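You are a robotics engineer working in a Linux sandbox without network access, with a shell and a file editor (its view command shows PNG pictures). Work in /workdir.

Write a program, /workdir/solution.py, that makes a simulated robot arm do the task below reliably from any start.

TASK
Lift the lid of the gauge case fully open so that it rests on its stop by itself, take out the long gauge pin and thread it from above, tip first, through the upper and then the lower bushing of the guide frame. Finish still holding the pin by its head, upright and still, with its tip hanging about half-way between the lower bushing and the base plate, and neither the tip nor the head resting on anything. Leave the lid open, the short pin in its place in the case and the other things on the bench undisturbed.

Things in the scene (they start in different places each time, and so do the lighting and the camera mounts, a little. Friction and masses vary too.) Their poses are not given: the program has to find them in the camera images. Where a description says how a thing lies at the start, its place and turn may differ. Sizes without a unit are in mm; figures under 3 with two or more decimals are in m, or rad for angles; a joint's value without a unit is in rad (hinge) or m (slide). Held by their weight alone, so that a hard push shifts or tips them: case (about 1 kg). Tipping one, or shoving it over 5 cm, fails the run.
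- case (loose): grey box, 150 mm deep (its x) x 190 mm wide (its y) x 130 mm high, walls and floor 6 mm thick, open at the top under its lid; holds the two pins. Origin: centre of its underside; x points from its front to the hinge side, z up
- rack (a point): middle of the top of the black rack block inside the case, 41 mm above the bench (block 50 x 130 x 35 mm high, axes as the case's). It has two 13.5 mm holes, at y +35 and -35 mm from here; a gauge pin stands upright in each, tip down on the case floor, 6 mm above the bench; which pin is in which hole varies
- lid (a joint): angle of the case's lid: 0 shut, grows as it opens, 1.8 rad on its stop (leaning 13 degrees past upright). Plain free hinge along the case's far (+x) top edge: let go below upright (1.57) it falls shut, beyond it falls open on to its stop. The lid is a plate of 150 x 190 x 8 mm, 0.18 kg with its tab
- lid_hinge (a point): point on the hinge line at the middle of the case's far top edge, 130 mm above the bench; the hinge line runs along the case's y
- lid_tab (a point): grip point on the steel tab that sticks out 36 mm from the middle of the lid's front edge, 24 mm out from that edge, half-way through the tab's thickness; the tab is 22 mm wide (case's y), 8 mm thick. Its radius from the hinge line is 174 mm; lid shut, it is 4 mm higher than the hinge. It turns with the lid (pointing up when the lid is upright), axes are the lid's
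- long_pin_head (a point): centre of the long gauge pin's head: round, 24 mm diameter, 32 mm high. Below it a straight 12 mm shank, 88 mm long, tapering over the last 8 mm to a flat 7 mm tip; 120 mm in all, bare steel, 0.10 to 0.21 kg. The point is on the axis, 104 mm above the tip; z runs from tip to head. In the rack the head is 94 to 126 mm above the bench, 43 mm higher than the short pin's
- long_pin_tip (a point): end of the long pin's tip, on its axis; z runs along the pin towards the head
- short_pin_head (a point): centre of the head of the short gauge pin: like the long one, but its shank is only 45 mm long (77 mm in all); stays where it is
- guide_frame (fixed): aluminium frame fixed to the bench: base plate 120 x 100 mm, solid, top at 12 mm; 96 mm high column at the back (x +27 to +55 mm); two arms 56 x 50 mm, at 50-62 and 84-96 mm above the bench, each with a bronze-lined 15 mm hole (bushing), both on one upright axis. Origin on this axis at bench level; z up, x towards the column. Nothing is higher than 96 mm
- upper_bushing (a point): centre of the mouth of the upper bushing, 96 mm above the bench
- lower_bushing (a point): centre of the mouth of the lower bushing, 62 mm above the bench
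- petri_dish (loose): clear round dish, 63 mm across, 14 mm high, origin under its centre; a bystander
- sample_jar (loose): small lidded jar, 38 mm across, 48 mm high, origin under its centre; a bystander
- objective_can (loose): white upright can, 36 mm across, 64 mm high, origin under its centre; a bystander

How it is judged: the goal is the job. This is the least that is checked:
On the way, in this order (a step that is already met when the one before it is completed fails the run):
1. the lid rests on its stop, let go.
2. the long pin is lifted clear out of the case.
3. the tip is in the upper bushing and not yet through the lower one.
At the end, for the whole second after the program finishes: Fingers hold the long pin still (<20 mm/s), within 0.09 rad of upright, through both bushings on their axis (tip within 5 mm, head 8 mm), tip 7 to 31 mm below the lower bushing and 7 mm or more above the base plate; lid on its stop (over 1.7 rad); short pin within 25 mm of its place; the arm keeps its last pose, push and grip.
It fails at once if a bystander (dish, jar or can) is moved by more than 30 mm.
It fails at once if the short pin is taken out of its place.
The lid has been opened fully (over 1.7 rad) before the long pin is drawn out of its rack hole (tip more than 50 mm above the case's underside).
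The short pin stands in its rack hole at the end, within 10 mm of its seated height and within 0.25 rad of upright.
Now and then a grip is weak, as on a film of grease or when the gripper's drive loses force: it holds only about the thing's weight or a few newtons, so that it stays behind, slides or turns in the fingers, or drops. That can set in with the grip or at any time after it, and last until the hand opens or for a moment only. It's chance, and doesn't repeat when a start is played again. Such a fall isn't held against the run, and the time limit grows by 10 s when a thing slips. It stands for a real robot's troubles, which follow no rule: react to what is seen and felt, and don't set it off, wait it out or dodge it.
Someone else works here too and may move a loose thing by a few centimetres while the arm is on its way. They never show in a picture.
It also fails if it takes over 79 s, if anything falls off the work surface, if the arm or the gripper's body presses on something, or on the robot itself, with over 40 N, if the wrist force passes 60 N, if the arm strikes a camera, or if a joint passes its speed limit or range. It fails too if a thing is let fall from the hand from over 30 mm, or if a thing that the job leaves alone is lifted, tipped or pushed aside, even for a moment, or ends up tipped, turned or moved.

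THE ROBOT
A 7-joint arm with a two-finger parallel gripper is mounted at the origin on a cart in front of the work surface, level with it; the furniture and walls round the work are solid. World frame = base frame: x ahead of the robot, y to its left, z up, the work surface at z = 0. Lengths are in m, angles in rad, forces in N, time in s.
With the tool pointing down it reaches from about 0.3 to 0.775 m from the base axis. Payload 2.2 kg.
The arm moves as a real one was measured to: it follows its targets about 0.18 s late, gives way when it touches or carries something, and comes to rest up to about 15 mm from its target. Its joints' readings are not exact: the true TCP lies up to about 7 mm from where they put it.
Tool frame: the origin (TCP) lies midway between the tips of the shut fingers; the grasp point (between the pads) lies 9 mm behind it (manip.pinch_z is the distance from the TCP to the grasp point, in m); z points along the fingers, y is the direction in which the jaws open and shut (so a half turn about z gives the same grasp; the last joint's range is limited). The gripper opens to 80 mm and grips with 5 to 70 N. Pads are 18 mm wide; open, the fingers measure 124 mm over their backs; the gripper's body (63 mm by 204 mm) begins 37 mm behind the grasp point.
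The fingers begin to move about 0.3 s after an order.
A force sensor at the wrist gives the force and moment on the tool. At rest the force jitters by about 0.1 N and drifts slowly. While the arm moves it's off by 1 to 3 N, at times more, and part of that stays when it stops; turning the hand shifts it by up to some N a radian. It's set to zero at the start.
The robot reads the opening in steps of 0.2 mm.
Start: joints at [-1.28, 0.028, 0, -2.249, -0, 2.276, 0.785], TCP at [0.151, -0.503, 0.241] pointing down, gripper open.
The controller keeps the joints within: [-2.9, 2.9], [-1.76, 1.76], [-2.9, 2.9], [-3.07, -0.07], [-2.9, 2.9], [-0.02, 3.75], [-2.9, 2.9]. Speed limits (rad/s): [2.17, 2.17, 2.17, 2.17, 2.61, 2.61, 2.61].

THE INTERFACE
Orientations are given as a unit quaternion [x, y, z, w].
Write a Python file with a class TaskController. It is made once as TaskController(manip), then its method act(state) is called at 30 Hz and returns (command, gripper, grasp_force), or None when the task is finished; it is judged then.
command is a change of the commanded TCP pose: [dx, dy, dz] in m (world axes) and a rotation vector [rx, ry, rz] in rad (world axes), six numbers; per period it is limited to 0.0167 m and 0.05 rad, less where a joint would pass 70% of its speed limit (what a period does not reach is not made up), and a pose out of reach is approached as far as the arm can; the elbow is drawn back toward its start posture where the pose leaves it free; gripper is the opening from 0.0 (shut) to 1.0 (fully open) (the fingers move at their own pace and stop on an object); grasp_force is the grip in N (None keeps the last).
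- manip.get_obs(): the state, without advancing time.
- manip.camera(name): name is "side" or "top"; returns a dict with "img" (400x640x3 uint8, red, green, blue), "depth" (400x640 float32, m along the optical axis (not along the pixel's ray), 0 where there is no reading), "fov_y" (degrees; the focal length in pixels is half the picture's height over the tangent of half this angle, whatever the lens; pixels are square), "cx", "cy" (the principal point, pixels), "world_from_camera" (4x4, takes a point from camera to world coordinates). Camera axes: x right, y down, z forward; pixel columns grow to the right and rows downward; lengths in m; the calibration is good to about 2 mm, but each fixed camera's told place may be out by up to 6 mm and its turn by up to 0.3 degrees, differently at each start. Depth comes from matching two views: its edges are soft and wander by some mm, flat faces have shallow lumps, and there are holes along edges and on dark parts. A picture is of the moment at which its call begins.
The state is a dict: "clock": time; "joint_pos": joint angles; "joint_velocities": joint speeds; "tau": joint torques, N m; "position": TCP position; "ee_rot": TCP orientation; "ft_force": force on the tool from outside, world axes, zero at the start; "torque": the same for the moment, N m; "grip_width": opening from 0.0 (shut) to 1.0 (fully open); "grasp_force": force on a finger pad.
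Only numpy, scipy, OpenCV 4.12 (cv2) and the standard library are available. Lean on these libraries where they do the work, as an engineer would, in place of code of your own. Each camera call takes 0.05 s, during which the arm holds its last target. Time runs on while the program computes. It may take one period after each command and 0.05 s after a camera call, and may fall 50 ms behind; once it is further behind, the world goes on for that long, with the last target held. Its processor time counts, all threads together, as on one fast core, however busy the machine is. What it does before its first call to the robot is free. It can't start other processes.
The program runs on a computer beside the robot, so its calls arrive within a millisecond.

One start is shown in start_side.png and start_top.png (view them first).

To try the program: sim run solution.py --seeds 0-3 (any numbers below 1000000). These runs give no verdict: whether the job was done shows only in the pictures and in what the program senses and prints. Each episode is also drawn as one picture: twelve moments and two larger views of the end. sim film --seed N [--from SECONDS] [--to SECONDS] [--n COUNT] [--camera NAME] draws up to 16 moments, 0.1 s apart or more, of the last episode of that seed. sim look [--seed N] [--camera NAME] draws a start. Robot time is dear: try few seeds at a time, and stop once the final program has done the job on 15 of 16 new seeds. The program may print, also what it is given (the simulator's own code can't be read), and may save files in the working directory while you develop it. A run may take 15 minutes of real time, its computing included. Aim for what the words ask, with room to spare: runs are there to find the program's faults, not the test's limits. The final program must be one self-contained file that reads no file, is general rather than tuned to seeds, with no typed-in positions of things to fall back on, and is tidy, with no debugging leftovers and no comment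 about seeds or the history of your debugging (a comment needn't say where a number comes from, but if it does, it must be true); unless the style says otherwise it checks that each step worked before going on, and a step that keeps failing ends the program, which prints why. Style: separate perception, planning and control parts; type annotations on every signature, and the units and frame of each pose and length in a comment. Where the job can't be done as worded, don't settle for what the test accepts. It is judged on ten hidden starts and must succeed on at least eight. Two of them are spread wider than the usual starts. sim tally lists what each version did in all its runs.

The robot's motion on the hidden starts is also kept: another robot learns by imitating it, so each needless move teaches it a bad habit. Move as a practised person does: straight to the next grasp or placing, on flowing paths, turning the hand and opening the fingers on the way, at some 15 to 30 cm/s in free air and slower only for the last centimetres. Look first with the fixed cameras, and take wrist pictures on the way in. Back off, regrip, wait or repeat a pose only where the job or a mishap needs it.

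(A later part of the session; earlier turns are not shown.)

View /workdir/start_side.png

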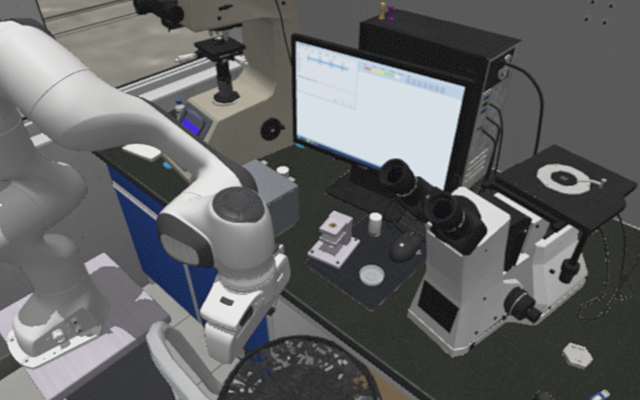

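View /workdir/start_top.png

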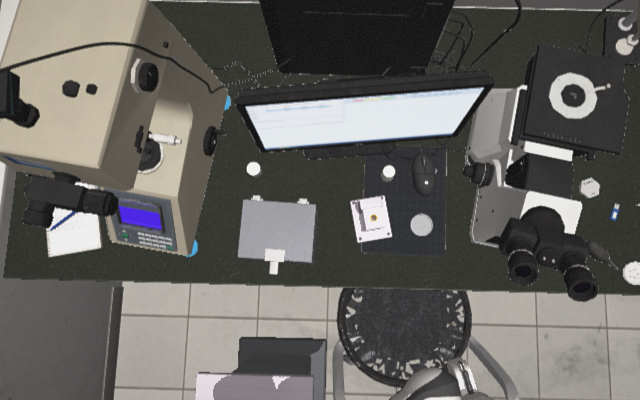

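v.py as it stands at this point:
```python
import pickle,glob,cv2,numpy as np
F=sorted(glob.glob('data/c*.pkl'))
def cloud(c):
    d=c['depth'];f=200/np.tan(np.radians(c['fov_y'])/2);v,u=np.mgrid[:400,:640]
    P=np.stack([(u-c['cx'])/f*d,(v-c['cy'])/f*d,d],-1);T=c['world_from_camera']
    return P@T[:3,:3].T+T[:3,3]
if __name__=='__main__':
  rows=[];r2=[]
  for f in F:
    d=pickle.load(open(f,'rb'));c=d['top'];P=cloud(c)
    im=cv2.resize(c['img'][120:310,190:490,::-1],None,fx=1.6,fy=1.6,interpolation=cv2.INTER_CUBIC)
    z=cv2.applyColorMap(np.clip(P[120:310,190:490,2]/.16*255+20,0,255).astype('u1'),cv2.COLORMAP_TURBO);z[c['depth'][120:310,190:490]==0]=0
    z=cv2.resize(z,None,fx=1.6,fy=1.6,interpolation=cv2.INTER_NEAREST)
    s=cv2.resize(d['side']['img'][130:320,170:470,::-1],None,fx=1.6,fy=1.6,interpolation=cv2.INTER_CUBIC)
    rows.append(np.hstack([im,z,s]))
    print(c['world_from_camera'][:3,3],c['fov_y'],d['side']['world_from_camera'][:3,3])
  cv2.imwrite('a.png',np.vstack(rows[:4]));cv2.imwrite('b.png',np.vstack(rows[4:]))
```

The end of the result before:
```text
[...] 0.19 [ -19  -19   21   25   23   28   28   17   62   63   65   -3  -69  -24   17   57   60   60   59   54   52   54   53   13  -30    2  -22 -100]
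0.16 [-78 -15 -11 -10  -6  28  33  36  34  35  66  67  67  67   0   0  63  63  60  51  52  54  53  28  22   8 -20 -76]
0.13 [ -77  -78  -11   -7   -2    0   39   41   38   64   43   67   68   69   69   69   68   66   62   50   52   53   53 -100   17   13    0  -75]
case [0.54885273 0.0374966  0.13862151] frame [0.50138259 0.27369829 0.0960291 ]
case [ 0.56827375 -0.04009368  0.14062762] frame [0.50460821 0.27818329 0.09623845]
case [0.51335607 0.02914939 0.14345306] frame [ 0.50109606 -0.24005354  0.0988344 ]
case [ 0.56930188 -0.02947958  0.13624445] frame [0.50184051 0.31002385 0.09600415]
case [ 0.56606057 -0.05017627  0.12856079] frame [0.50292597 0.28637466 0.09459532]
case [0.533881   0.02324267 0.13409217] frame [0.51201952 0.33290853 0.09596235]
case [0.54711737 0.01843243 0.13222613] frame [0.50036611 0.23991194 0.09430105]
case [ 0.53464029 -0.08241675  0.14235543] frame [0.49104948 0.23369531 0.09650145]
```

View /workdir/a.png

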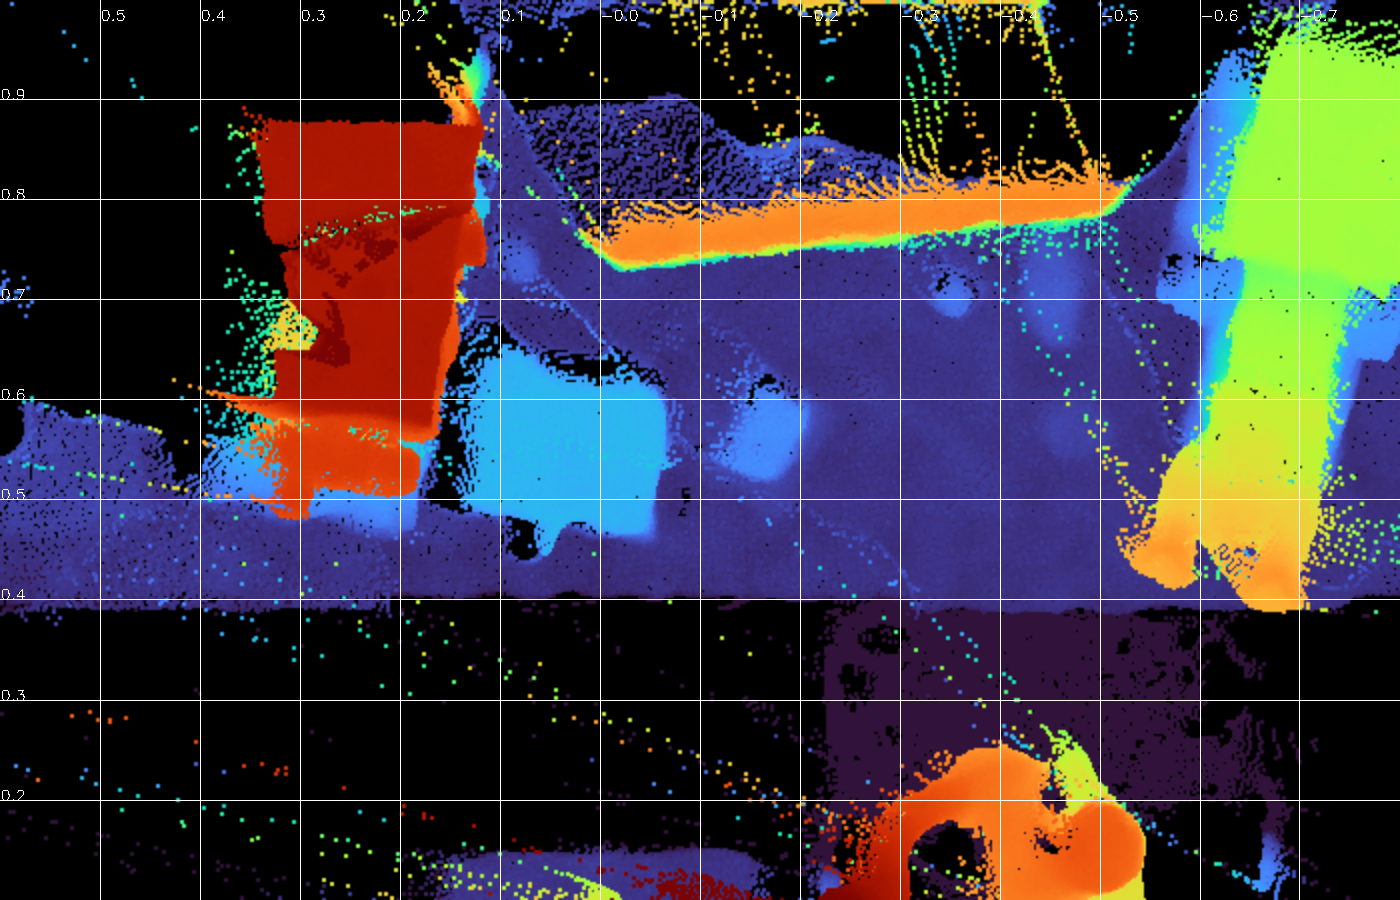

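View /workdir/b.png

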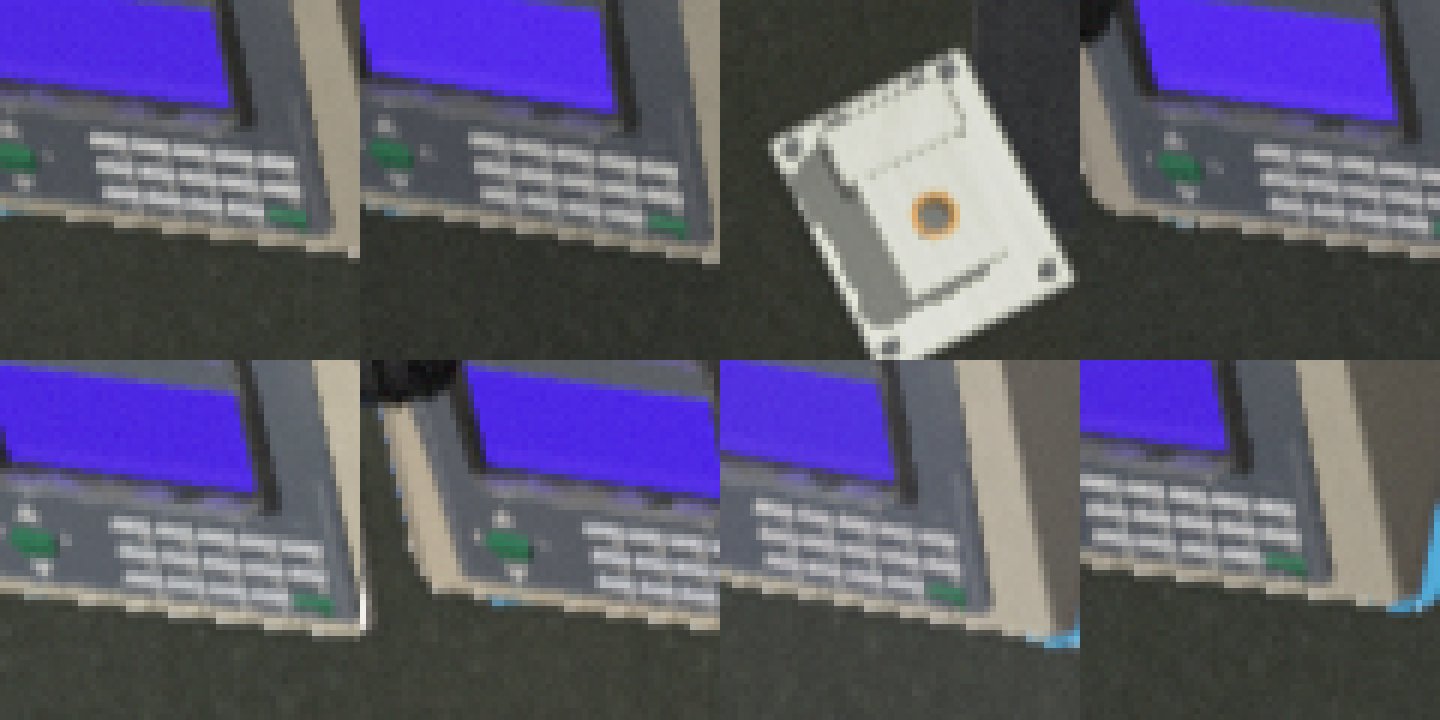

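```bash
cd /workdir; cat > v3.py <<'E'
from v import *
np.set_printoptions(linewidth=250,precision=4,suppress=True)
PP=[]
for f in F:
    d=pickle.load(open(f,'rb'))
    for n in('top','side'):
        c=d[n];P=cloud(c);D=c['depth']
        ok=(cv2.dilate(D,np.ones((3,3)))-cv2.erode(D,np.ones((3,3)))<.04)&(D>0)
        PP.append(P[ok])
        q=P[ok];q=q[(abs(q[:,2])<.025)&(q[:,0]>.42)&(q[:,0]<.9)]
        for _ in range(5):
            A=np.c_[q[:,0]-.55,q[:,1]+.15,np.ones(len(q))];k=np.linalg.lstsq(A,q[:,2],rcond=None)[0];r=q[:,2]-A@k;q=q[abs(r)<2.5*r.std()]
        print(n,k,r.std().round(4),len(q),end='   ')
    a,b=d['top']['depth'],d['top2']['depth'];m=(a>0)&(b>0);print(np.median(abs(a-b)[m]),np.median(abs(d['top']['img'].astype(int)-d['top2']['img'])))
P=np.vstack(PP)
xs=np.arange(.44,.8,.03);print('    ',xs)
for z in np.arange(.16,.66,.03):
    o=[]
    for x in xs:
        q=P[(abs(P[:,0]-x)<.015)&(abs(P[:,2]-z)<.015)&(P[:,1]>.09)&(P[:,1]<.4)]
        o.append(int(1000*np.sort(q[:,1])[len(q)//20]) if len(q)>20 else 0)
    print(round(z,2),np.array(o))
E
python3 v3.py; sim look --seed 2 --camera side; sim look --seed 2 --camera x; ls pics
```

```text
top [0.0052 0.0025 0.0019] 0.0051 41523   side [0.0086 0.0064 0.0039] 0.0036 32163   0.003884554 1.0
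top [0.0033 0.0002 0.0049] 0.0049 40723   side [0.0013 0.0063 0.0033] 0.0037 31776   0.0037955642 1.0
top [0.0006 0.0045 0.0081] 0.0047 39274   side [ 0.0032  0.0005 -0.0017] 0.0034 34031   0.0037252605 1.0
top [ 0.0034 -0.0024  0.0014] 0.005 40722   side [ 0.0079 -0.0021 -0.0057] 0.0039 31073   0.0038193464 1.0
top [ 0.0003  0.0022 -0.0081] 0.0049 39586   side [ 0.0022  0.0062 -0.0035] 0.0039 30466   0.0037514567 1.0
top [-0.0003  0.0004 -0.0006] 0.0051 40896   side [0.0063 0.0058 0.0034] 0.0037 31547   0.00391382 1.0
top [ 0.0042 -0.0007 -0.0047] 0.0051 40625   side [0.0066 0.0022 0.0048] 0.0035 31649   0.003954768 1.0
top [0.0074 0.0018 0.0067] 0.005 41156   side [0.0035 0.0041 0.0062] 0.0037 30016   0.003788948 1.0
     [0.44 0.47 0.5  0.53 0.56 0.59 0.62 0.65 0.68 0.71 0.74 0.77 0.8 ]
0.16 [  0   0  93 184 177 166 161 157 151 143 120 114 117]
0.19 [  0   0   0   0 185 174 165 159 152 150 145 127 134]
0.22 [  0   0   0   0 205 182 174 169 163 158 152 146 137]
0.25 [  0   0   0   0   0   0   0 232 225 178 162 155 145]
0.28 [  0   0   0   0   0   0   0   0 228 227   0   0 146]
0.31 [  0   0   0   0   0   0   0   0 227 233   0   0 143]
0.34 [  0   0   0   0   0   0   0   0 235 141   0   0 146]
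0.37 [  0   0   0   0   0 292 290 214 138 139   0   0 143]
0.4 [  0   0   0   0   0 290 284 212 172 167 206   0 141]
0.43 [  0   0   0   0   0   0   0   0 220 221   0   0 150]
0.46 [  0   0   0   0   0 292   0 184 186   0   0   0 133]
0.49 [  0   0   0   0 163 161 155 150 141 145 138 135 130]
0.52 [  0   0   0 185 164 159 152 146 143 141 136 130 127]
0.55 [  0 287 185 181 168 161 153 143 144 145 119 114 125]
0.58 [  0   0 283 190 174 165 157 155 153 146 114 112 127]
0.61 [  0   0   0   0 172 169 164 159 154 149 125 129 132]
0.64 [  0   0   0   0 175 174 172 167 162 160 155 144 142]
picture: /workdir/pics/look_1.png
look_1.png
refused: cameras: side, top
```

```bash
cd /workdir; cat > exp1.py <<'E'
import numpy as np, pickle, os, cv2, glob
from scipy.spatial.transform import Rotation as R
def cloud(c):
    d=c['depth'];f=200/np.tan(np.radians(c['fov_y'])/2);v,u=np.mgrid[:400,:640]
    P=np.stack([(u-c['cx'])/f*d,(v-c['cy'])/f*d,d],-1);T=c['world_from_camera']
    return P@T[:3,:3].T+T[:3,3]
def rot(yaw,tilt): return R.from_euler('z',yaw)*R.from_euler('y',-tilt)*R.from_euler('x',np.pi)
class TaskController:
    def __init__(s, manip):
        s.m=manip; s.g=s.run(); s.log=[]; s.pics=[]; s.w=1.; s.f=20
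    def act(s, st):
        s.st=st
        try: p,r=next(s.g)
        except StopIteration:
            pickle.dump((s.log,s.pics),open('/workdir/data/e1_%d.pkl'%os.getpid(),'wb')); return None
        c=np.r_[p-s.p,(r*s.r.inv()).as_rotvec()]; s.p,s.r=p,r
        s.log.append(dict(st,cp=p,cr=r.as_quat()))
        return c,s.w,s.f
    def snap(s,tag):
        for n in('top','side'):
            st=s.m.get_obs(); s.pics.append((tag,n,st,s.m.camera(n)))
    def move(s,p,r,T,snaps=()):
        p0,r0=s.p,s.r; dv=(r*r0.inv()).as_rotvec(); n=int(T*30)
        for i in range(1,n+1):
            u=i/n;k=u**3*(10-15*u+6*u*u)
            if i in snaps: s.snap('mv')
            yield p0+(p-p0)*k,R.from_rotvec(dv*k)*r0
    def wait(s,T):
        for i in range(int(T*30)): yield s.p,s.r
    def run(s):
        s.p=s.st['position'].copy(); s.r=R.from_quat(s.st['ee_rot'])
        s.snap('start'); P=cloud(s.pics[0][3])
        m=(P[...,2]>.11)&(P[...,2]<.16)&(P[...,0]<.68)&(P[...,0]>.3)&(abs(P[...,1])<.2)
        m=cv2.morphologyEx(cv2.morphologyEx(m.astype('u1'),cv2.MORPH_CLOSE,np.ones((3,3))),cv2.MORPH_OPEN,np.ones((15,15)))
        n,l,a,_=cv2.connectedComponentsWithStats(m);k=1+a[1:,4].argmax()
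        q=P[(l==k)&(P[...,2]>.11)&(P[...,2]<.16)][:,:2].astype('f4');c,wh,an=cv2.minAreaRect(q*1000);c=np.array(c)/1000
        yaw=(np.radians(an)+np.pi/4)%(np.pi/2)-np.pi/4; print(c,wh,yaw)
        ex=np.array([np.cos(yaw),np.sin(yaw),0]);ez=np.array([0,0,1.]);h=np.r_[c,.13]+.075*ex
        def pose(a):
            r=rot(yaw,.35+.4*a/1.8); g=h+.174*(-np.cos(a)*ex+np.sin(a)*ez)+.004*(np.sin(a)*ex+np.cos(a)*ez)
            return g+r.apply([0,0,.0088]),r
        p,r=pose(0); s.w=.7
        yield from s.move(p-r.apply([0,0,.06]),r,2.8,(45,55,65,75))
        yield from s.wait(1); s.snap('pre')
        e=s.p-s.st['position'];print('err',e)
        yield from s.move(p+e,r,1)
        yield from s.wait(.7); s.snap('at');print('err',p-s.st['position'],s.st['ft_force'])
        s.w=0;s.f=12
        yield from s.wait(1.2); s.snap('closed');print(p-s.st['position'],s.st['ft_force'],s.st['grip_width']*80)
        for i in range(1,106):
            u=i/105;k=u*u*(3-2*u);p,r=pose(1.76*k)
            if i%20==0:s.snap('arc')
            yield p+e,r
        yield from s.wait(.7);s.snap('open');s.w=.6
        yield from s.wait(.8);s.snap('rel')
        yield from s.move(s.p-.07*ex+.01*ez,rot(yaw,.4),1)
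        s.snap('back')
        yield from s.move(np.r_[c,.2],rot(yaw,0),1.2)
        yield from s.wait(.7);s.snap('above')
        yield from s.move(np.r_[.5,-.25,.25],rot(0,0),1.5)
        yield from s.wait(.7);s.snap('away')
E
sim run exp1.py --seeds 3 --film; ls data pics
```

```text
seed 3: ran (19.9 s)
  peaks (forces smoothed over 0.04 s; joint_speed as a share of its limit): {'wrist_N': 4.52, 'joint_speed': 0.34}
  printed:
    [ 0.57485907 -0.02520428] (157.20265197753906, 189.3328094482422) 0.07764638405067203
    err [ 0.00590168 -0.00105941 -0.00078526]
    err [-0.00032959 -0.00179808  0.000651  ] [-1.27007378 -0.00417308 -0.54649127]
    [-0.00058273 -0.00113172  0.00039748] [-4.74219528  0.07194442 -0.04866915] 21.82360248447205
seed 3 drawn, picture: /workdir/pics/film_9_3.png
1 run
data:
c0_882.pkl
c1_879.pkl
c2_880.pkl
c3_885.pkl
c4_918.pkl
c5_921.pkl
c6_924.pkl
c7_927.pkl
e1_1065.pkl

pics:
film_9_3.png
look_1.png
```

View /workdir/pics/film_9_3.png

```bash
cd /workdir; cat > v4.py <<'E'
from v import *
import sys
from scipy.spatial.transform import Rotation as R
np.set_printoptions(linewidth=250,precision=1,suppress=True)
log,pics=pickle.load(open(glob.glob('data/e1*')[0],'rb'))
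for l in log[::6]: print('%.2f'%l['clock'],l['cp']*1e3,(l['cp']-l['position'])*1e3,(R.from_quat(l['cr'])*R.from_quat(l['ee_rot']).inv()).as_rotvec()*1e3,l['ft_force'],l['torque']*100,'%.1f %.1f %.2f'%(l['grip_width']*80,l['grasp_force'],l['joint_pos'][3]))
def proj(c,p):
    T=c['world_from_camera'];q=(p-T[:3,3])@T[:3,:3];f=200/np.tan(np.radians(c['fov_y'])/2);return q[...,:2]/q[...,2:]*f+[c['cx'],c['cy']]
for cam in('top','side'):
    ims=[]
    for tag,n,st,c in pics:
        if n!=cam or tag=='start':continue
        p=st['position'] if tag not in('away',) else np.array([.57,-.03,.13])
        u,v=proj(c,p).astype(int);im=cv2.getRectSubPix(c['img'][...,::-1].copy(),(121,121),(float(u),float(v)))
        im=cv2.resize(im,None,fx=3,fy=3,interpolation=cv2.INTER_CUBIC);cv2.circle(im,(181,181),2,(0,0,255));cv2.putText(im,tag,(5,20),0,.7,(0,255,0));ims.append(im)
    ims+=[ims[0]*0]*(-len(ims)%5)
    cv2.imwrite(cam+'.png',np.vstack([np.hstack(ims[i:i+5]) for i in range(0,len(ims),5)]))
E
python3 v4.py
```

View /workdir/top.png

View /workdir/side.png

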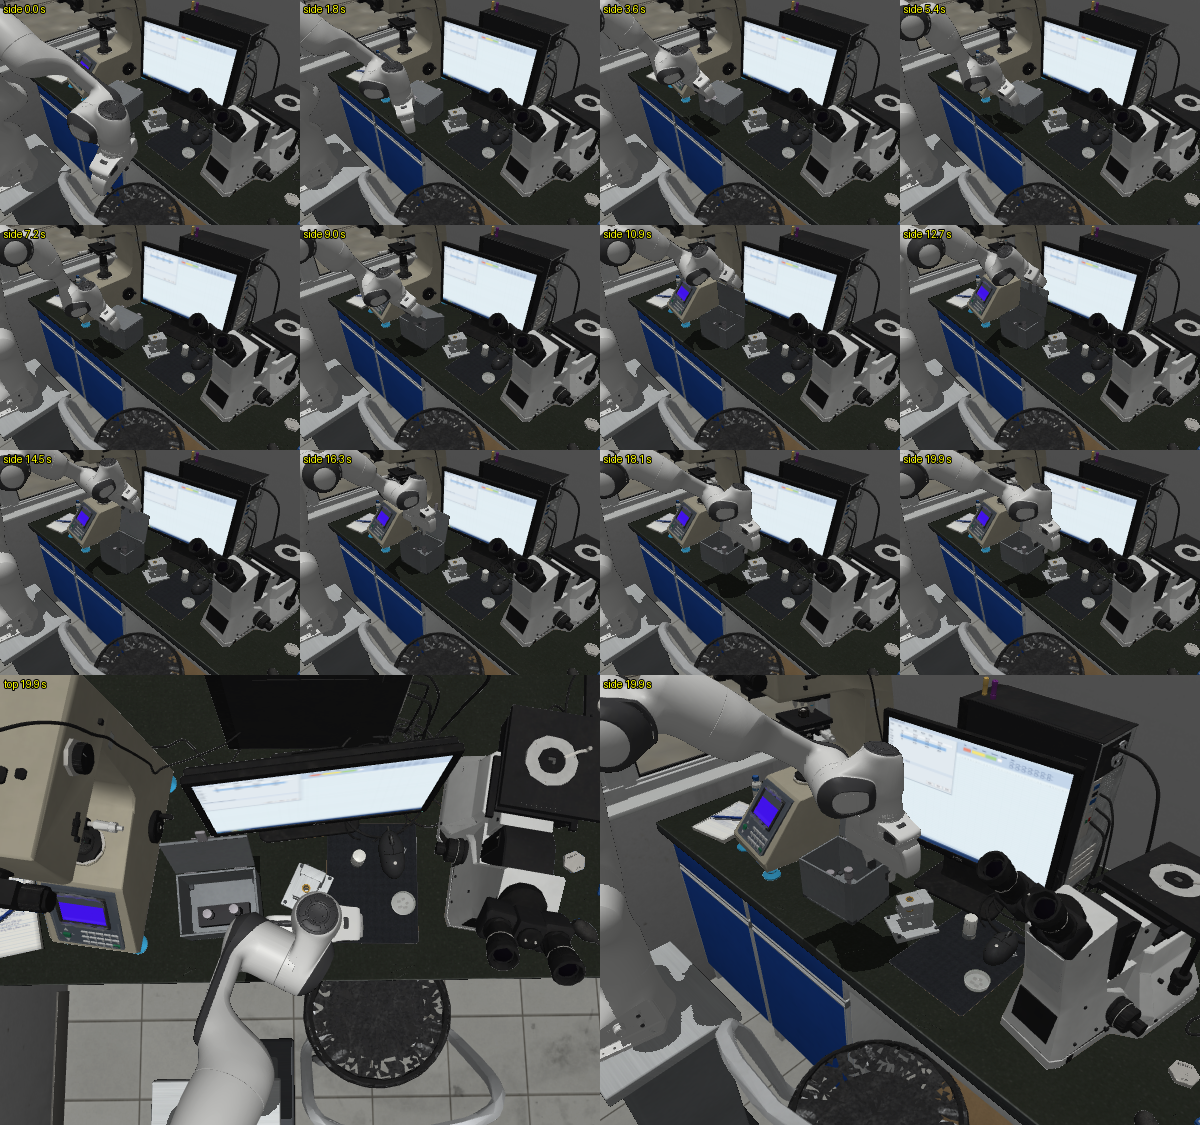

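```text
0.00 [ 150.6 -503.3  242.1] [ 0.  0. -0.] [-0. -0.  0.] [0. 0. 0.] [-0.2 -0.2 -0.3] 80.0 0.0 -2.25
0.30 [ 152.2 -500.9  241.8] [ 1.6  2.4 -0.3] [-1.1 -1.6  6.8] [-0.1  0.   0.1] [ 0.6  0.3 -0. ] 80.0 0.0 -2.25
0.50 [ 159.6 -489.7  240.4] [ 7.8 13.3 -1.7] [-6.2 -9.  36.7] [-0.6 -1.   0.1] [-2.4  3.7 -0.7] 74.0 0.0 -2.25
0.70 [ 175.3 -465.8  237.3] [15.1 30.7 -2.1] [-21.5 -26.5  85.5] [-0.2 -0.7 -0. ] [-5.9  4.2 -0.7] 57.2 0.0 -2.26
0.90 [ 199.9 -428.3  232.5] [22.2 48.3 -2.1] [-30.6 -49.  128.4] [-0.3  0.1 -1. ] [-6.6  5.8 -1. ] 56.0 0.0 -2.31
1.10 [ 232.4 -378.8  226.2] [26.9 62.3 -3.6] [-38.5 -60.  164.9] [-0.1 -0.4 -0.7] [-3.5  9.4 -0.8] 56.0 0.0 -2.41
1.30 [ 270.6 -320.6  218.7] [29.  70.5 -5.2] [-45.4 -65.8 191.2] [-0.7 -0.9 -0.2] [-0.8 13.8 -1.4] 56.0 0.0 -2.52
1.50 [ 311.5 -258.3  210.8] [29.2 72.  -6. ] [-48.4 -69.2 203.9] [-1.6 -0.2 -1.4] [ 1.8 19.7 -1.4] 56.0 0.0 -2.64
1.80 [ 351.9 -196.8  202.9] [22.  50.8 -4.3] [-36.5 -60.8 165.2] [-1.3 -0.7 -0.4] [ 4.1 34.7 -2.4] 56.0 0.0 -2.76
2.00 [ 388.5 -141.1  195.8] [30.8 61.6 -7. ] [-35.9 -60.6 185.6] [-1.8 -0.4  0.3] [-1.7 37.1 -2.2] 56.0 0.0 -2.79
2.30 [418.5 -95.3 189.9] [ 25.1  41.1 -10.6] [-21.2 -42.  141.4] [-0.4 -1.1 -0.1] [-2.3 42.1 -3.3] 56.0 0.0 -2.81
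2.60 [440.2 -62.3 185.7] [19.8 18.5 -5. ] [ -4.5 -26.7  79.9] [-0.7  1.5 -1.5] [17.1 43.9  5.7] 56.0 0.0 -2.81
2.80 [453.  -42.8 183.2] [21.1 19.8 -4.3] [ -4.9 -25.1  78.3] [-1.6 -0.9 -0.8] [-1.  51.4 -1.5] 56.0 0.0 -2.79
3.10 [458.1 -35.1 182.2] [10.9  4.3 -1.9] [ -7.8 -14.8  41.7] [-2.1 -0.4 -0.7] [-0.3 51.7 -0.3] 56.0 0.0 -2.77
3.30 [458.7 -34.2 182.1] [ 7.6 -0.9 -0.9] [ -8.8 -11.3  29.8] [-1.4 -0.1 -0.7] [ 0.8 51.8  0.4] 56.0 0.0 -2.76
3.50 [458.7 -34.2 182.1] [ 6.4 -2.4 -0.7] [-9.3 -9.9 23.8] [-1.6 -0.3 -0.7] [-1.6 52.8  0.1] 56.0 0.0 -2.76
3.70 [458.7 -34.2 182.1] [ 6.3 -1.7 -0.7] [-8.4 -9.7 20.1] [-1.9 -0.3 -0.8] [-2.1 53.6 -0.9] 56.0 0.0 -2.76
3.90 [458.7 -34.2 182.1] [ 6.1 -1.4 -0.8] [-7.6 -9.5 16.1] [-1.8  0.  -0.6] [-2.2 53.3 -0.4] 56.0 0.0 -2.76
4.10 [458.7 -34.2 182.1] [ 6.  -1.3 -0.8] [-6.9 -9.4 12.1] [-1.9  0.2 -0.4] [-2.4 53.3 -0.1] 56.0 0.0 -2.76
4.30 [458.7 -34.2 182.1] [ 5.9 -1.1 -0.8] [-6.1 -9.3  8.5] [-1.7  0.1 -0.4] [-2.6 52.9 -0. ] 56.0 0.0 -2.76
4.60 [460.9 -34.2 177.1] [ 8.  -0.9 -5.6] [-5.5 -9.   4.9] [-1.9 -0.2 -0.1] [-2.7 53.1 -0.4] 56.0 0.0 -2.76
4.80 [468.6 -34.  160.6] [ 14.6  -0.8 -18.9] [-4.8 -6.8  5. ] [-1.9  0.2 -0.6] [-2.1 54.   0. ] 56.0 0.0 -2.75
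5.00 [478.2 -33.8 139.9] [ 19.1  -1.4 -26.8] [-1.5 -6.   5.6] [-1.7 -0.3 -0.6] [-2.9 54.1  0.4] 56.0 0.0 -2.74
5.20 [484.1 -33.7 127. ] [ 16.6  -1.7 -19.5] [-2.7 -9.2 11.6] [-1.9 -0.  -0.8] [ 0.7 53.   0.5] 56.0 0.0 -2.71
5.40 [485.1 -33.7 124.9] [10.2 -0.8 -4.9] [ -2.5 -13.9  12.9] [-1.3 -0.1 -0.7] [-3.  52.1 -0.3] 56.0 0.0 -2.68
5.60 [485.1 -33.7 124.9] [ 6.6 -2.6  0.5] [ -2.9 -14.9  10.4] [-1.2 -0.  -0.8] [-0.5 52.4  0.1] 56.0 0.0 -2.67
5.80 [485.1 -33.7 124.9] [ 5.7 -3.1 -0. ] [ -3.6 -13.3   9.7] [-1.1 -0.1 -0.5] [-1.8 50.6 -0.4] 56.0 0.0 -2.67
6.00 [485.1 -33.7 124.9] [ 5.6 -2.9 -0.1] [ -4.4 -13.   10.4] [-1.5 -0.1 -0.6] [-2.  52.1 -0.1] 56.0 0.0 -2.67
6.30 [485.1 -33.7 124.9] [ 5.5 -2.8 -0.2] [ -5.4 -12.7  11.1] [-1.3 -0.1 -0.3] [-1.7 52.1  0.2] 56.0 0.0 -2.67
6.50 [485.1 -33.7 124.9] [ 5.5 -2.8 -0.2] [ -5.9 -12.4  11.3] [-1.3  0.3 -0.4] [-2.  52.2  0.3] 56.0 0.0 -2.67
6.70 [485.1 -33.7 124.9] [ 5.5 -2.7 -0.3] [ -6.5 -12.1  11.7] [-1.4  0.2 -0. ] [-1.5 51.3  0.8] 40.5 0.0 -2.67
6.90 [485.1 -33.7 124.9] [ 5.4 -2.1 -0.4] [ -6.9 -11.7  13.4] [-1.5  1.2 -1. ] [28.3 53.4 22.7] 22.1 12.0 -2.67
7.10 [485.1 -33.7 124.9] [ 5.4 -2.2 -0.4] [ -7.5 -11.7  13.1] [-2.2 -0.2 -0.9] [-8.9 65.9  9.6] 22.1 11.9 -2.67
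7.30 [485.1 -33.7 124.9] [ 5.3 -2.2 -0.4] [ -7.1 -11.7  11.2] [-4.4 -0.  -0.1] [ -1.6 105.6  10.9] 21.8 11.9 -2.67
7.60 [485.1 -33.7 126.3] [ 5.3 -2.2  0.9] [ -6.4 -13.3   8.4] [-5.5  0.   0.3] [  5.  120.5   7.4] 21.8 11.8 -2.67
7.80 [485.5 -33.7 132.8] [ 5.7 -2.2  7.4] [ -6.2 -21.4   8.1] [-4.9 -0.2 -1.4] [ -1.8 121.2   5.7] 21.8 11.8 -2.67
8.00 [486.8 -33.6 144.1] [ 6.8 -2.1 18.5] [ -6.6 -35.3   8.6] [-4.8 -0.2 -1.6] [ -8.7 121.6   5.3] 21.8 11.9 -2.67
8.30 [489.7 -33.4 159.5] [ 5.3 -2.  23.1] [ -1.7 -33.3   6.8] [-4.3  0.1 -1.3] [-20.5 126.5   7.8] 21.8 12.0 -2.67
8.50 [495.  -32.9 177.9] [ 7.5 -1.9 31.3] [  1.6 -41.9   6.5] [-4.1  0.6 -2.4] [ -1.4 131.2  17.8] 21.8 12.0 -2.67
8.70 [503.6 -32.3 198.1] [12.2 -1.2 34.6] [  4.  -48.4   6.8] [-4.2  1.4 -2. ] [ 12.  134.   24.7] 21.8 12.0 -2.67
8.90 [515.8 -31.3 218.9] [17.2 -0.8 34. ] [  8.5 -49.5   3.1] [-4.4  0.3 -1.9] [  7.  138.6  20.1] 21.8 12.0 -2.66
9.20 [531.7 -30.1 238.9] [20.2 -0.5 28.6] [ 10.2 -44.4  -1.5] [-5.2  0.7 -0.9] [ 12.6 146.4  18.1] 21.8 12.0 -2.63
9.40 [550.9 -28.6 257. ] [25.9  0.2 28.7] [ 10.6 -46.   -3.6] [-5.1  0.4 -0.1] [ 10.3 143.8  14. ] 21.8 12.0 -2.60
9.60 [572.6 -26.9 272. ] [29.4  0.5 23.2] [  9.3 -42.2  -7. ] [ 0.3  0.  -4.3] [ -5.3 100.3   0.8] 21.8 12.0 -2.55
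9.90 [595.7 -25.1 283.4] [28.2  0.2 14.7] [  7.6 -35.1  -9.1] [-1.9 -0.  -2.7] [ -6.3 124.1   1.7] 21.8 12.0 -2.48
10.10 [618.8 -23.3 291. ] [35.6  0.6 12.7] [  7.5 -44.2  -9.9] [-1.8  0.6 -2.8] [-11.3 128.3  -0.5] 21.8 12.0 -2.44
10.30 [640.8 -21.6 295.2] [36.5  0.5  7.4] [  4.8 -47.9 -11.6] [-3.  -0.2 -1.1] [-12.7 126.6  -3.5] 21.8 12.0 -2.38
10.60 [660.4 -20.1 296.5] [25.4 -0.7  0.5] [  2.1 -33.7 -12.7] [-2.5  0.4  0.7] [ -9.  103.6   0.1] 21.8 12.0 -2.29
10.80 [676.7 -18.8 295.9] [28.5 -0.6 -1.8] [  2.6 -37.3 -13.3] [-3.2  1.   0.4] [ -7.5 114.4   3.7] 21.8 12.0 -2.25
11.00 [688.7 -17.9 294.5] [25.3 -0.9 -4. ] [  3.8 -32.7 -14. ] [-1.9  1.   1. ] [  1.1 101.6  11.8] 21.8 12.0 -2.21
11.20 [696.  -17.3 293.3] [19.1 -1.6 -4.7] [  4.8 -25.4 -14.7] [-1.9  2.2  1.6] [ 8.5 91.1 18.5] 21.8 12.0 -2.17
11.50 [698.  -17.1 292.9] [10.4 -2.4 -4. ] [  4.6 -15.8 -15. ] [-2.2  1.6  1.1] [ 5.3 87.5 16.9] 21.8 12.0 -2.14
11.70 [698.  -17.1 292.9] [ 7.9 -2.7 -3.6] [  5.1 -13.  -14.8] [-2.   0.8  1.4] [-1.8 86.2 10.9] 21.8 12.0 -2.13
11.90 [698.  -17.1 292.9] [ 7.3 -2.8 -3.5] [  5.8 -12.  -14.1] [-1.9  0.3  1.2] [-4.6 86.8  8. ] 21.8 12.0 -2.13
12.10 [698.  -17.1 292.9] [ 7.2 -2.8 -3.5] [  6.4 -12.3 -13.9] [-2.   0.4  1.3] [-1.7 87.2 11.3] 21.8 12.0 -2.13
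12.40 [698.  -17.1 292.9] [ 7.1 -2.8 -3.4] [  6.5 -12.6 -13.8] [-1.8  0.5  1.2] [-1.6 87.1 11.7] 21.8 12.0 -2.13
12.60 [698.  -17.1 292.9] [ 7.  -2.8 -3.4] [  6.5 -12.7 -13.8] [-1.8  0.6  1.2] [-0.7 87.2 11.3] 21.8 12.0 -2.13
12.80 [698.  -17.1 292.9] [ 7.2 -1.6 -0.1] [  5.3 -17.6 -11.3] [-1.7 -0.1 -0.6] [ -6.8 101.7  -0.7] 37.3 0.0 -2.13
13.00 [698.  -17.1 292.9] [ 7.  -1.   1.7] [  5.4 -19.2 -10.3] [-1.4  0.  -1.1] [ -5.9 103.   -0.2] 47.8 0.0 -2.13
13.30 [696.7 -17.2 293.1] [ 5.6 -1.3  1.6] [  4.6 -12.4 -10.3] [-1.5  0.  -0.9] [ -6.  102.3   0.5] 48.0 0.0 -2.13
13.50 [683.4 -18.3 295. ] [-7.8 -2.9  3.5] [ -0.4  51.3 -10. ] [-1.2  0.4 -0.6] [-4.9 95.4  1. ] 48.0 0.0 -2.13
13.70 [658.8 -20.2 298.5] [-26.   -3.5  12.4] [ -8.1 116.  -14.3] [-1.4 -0.2 -1.4] [-7.1 94.9 -0.4] 48.0 0.0 -2.13
13.90 [636.7 -21.9 301.6] [-29.9  -2.6  12.3] [-11.6 112.1 -18. ] [-1.6 -0.4 -1.5] [-6.4 81.9  0.6] 48.0 0.0 -2.13
14.10 [628.4 -22.6 302.8] [-17.1  -1.7   4.2] [ -9.9  52.4 -16.3] [-2.4  0.3 -0.2] [-5.3 71.3 -0.5] 48.0 0.0 -2.13
14.40 [627.6 -22.6 301.7] [-7.1 -0.8 -0.8] [ -8.4  11.3 -12.4] [-1.5 -0.5 -1. ] [-5.5 64.5 -0.2] 48.0 0.0 -2.13
14.60 [621.  -22.9 289. ] [-12.1  -1.1 -11.9] [-12.1  50.6 -11.8] [-1.7 -0.2 -0.5] [-4.6 57.6 -0.1] 48.0 0.0 -2.13
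14.80 [607.  -23.6 262.1] [-17.2  -1.7 -29.1] [-17.4 104.9 -12.1] [-1.4 -0.5  0.1] [-4.  49.6  0.2] 48.0 0.0 -2.13
15.00 [590.8 -24.4 230.7] [-17.4  -2.1 -35.8] [-21.1 126.1 -11.8] [-1.6 -0.2 -0.5] [-3.9 37.5 -0.1] 48.0 0.0 -2.13
15.20 [578.9 -25.  207.9] [-10.6  -2.2 -25.8] [-21.1  98.  -10.7] [-1.8 -0.1  0.4] [-3.2 23.  -0.5] 48.0 0.0 -2.13
15.40 [574.9 -25.2 200.2] [-0.2 -2.2 -7.8] [-18.2  42.6  -9.4] [-1.4  0.6 -1.7] [-2.7 14.   0.1] 48.0 0.0 -2.13
15.60 [574.9 -25.2 200. ] [ 4.1 -2.1  1.2] [-16.1  12.4  -8.4] [-1.7  0.3 -0.8] [-1.8  5.5 -0.4] 48.0 0.0 -2.13
15.80 [574.9 -25.2 200. ] [ 3.7 -2.   0.5] [-15.6  10.1  -7.9] [-1.  -0.2 -0. ] [-1.1  3.2 -0.6] 48.0 0.0 -2.12
16.00 [574.9 -25.2 200. ] [ 3.4 -1.9  0. ] [-15.1  10.1  -7.9] [-1.1 -0.3  0. ] [-1.6  3.  -0.4] 48.0 0.0 -2.12
16.20 [574.9 -25.2 200. ] [ 3.4 -1.8  0.1] [-14.6  10.   -7.9] [-1.3 -0.3 -0.1] [-1.3  3.7 -0.2] 48.0 0.0 -2.12
16.50 [572.7 -31.8 201.5] [ 1.3 -8.2  1.5] [-14.1   9.9  -9.9] [-1.5 -0.1 -0. ] [ 0.8  3.7 -0.1] 48.0 0.0 -2.12
16.70 [563.7 -58.6 207.4] [ -7.1 -29.3   7.7] [-12.    8.6  -9.7] [-1.5 -0.   0.2] [5.4 2.9 0.6] 48.0 0.0 -2.12
16.90 [ 548.2 -105.3  217.8] [-19.9 -52.7  16.4] [-6.1  4.9  4.2] [-1.6  2.2 -1. ] [13.4  0.5 -1. ] 48.0 0.0 -2.12
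17.10 [ 529.7 -160.8  230.2] [-29.2 -59.   18. ] [1.1 2.9 9.4] [-0.9  1.6 -0.1] [ 6.6 -0.5 -0.8] 48.0 0.0 -2.12
17.30 [ 513.3 -210.   241.1] [-28.  -47.7  14.4] [ 7.1  2.3 15.1] [-1.  -0.6 -1.4] [-1.1  2.5 -0.9] 48.0 0.0 -2.12
17.50 [ 503.2 -240.5  247.9] [-17.8 -27.8   9.9] [10.2  1.8 21.5] [-1.6 -1.1 -0.9] [-6.1  5.1 -0.7] 48.0 0.0 -2.12
17.70 [ 500.1 -249.8  250. ] [-6.6 -8.2  6.2] [11.1  1.6 26.4] [-0.9 -0.2  0.2] [-6.   8.2 -0.4] 48.0 0.0 -2.12
17.90 [ 500. -250.  250.] [-2.4 -0.6  4.8] [10.8  1.5 26.7] [-1.6 -0.2 -0.4] [-0.9  5.3 -0.2] 48.0 0.0 -2.12
18.10 [ 500. -250.  250.] [-2.5 -0.9  4.9] [10.6  1.3 25.3] [-1.6  0.1 -0.3] [2.2 3.5 0.2] 48.0 0.0 -2.12
18.30 [ 500. -250.  250.] [-2.8 -1.6  4.9] [ 9.9  1.5 24.1] [-0.9 -0.  -0.3] [ 1.9  3.1 -0.3] 48.0 0.0 -2.12
```

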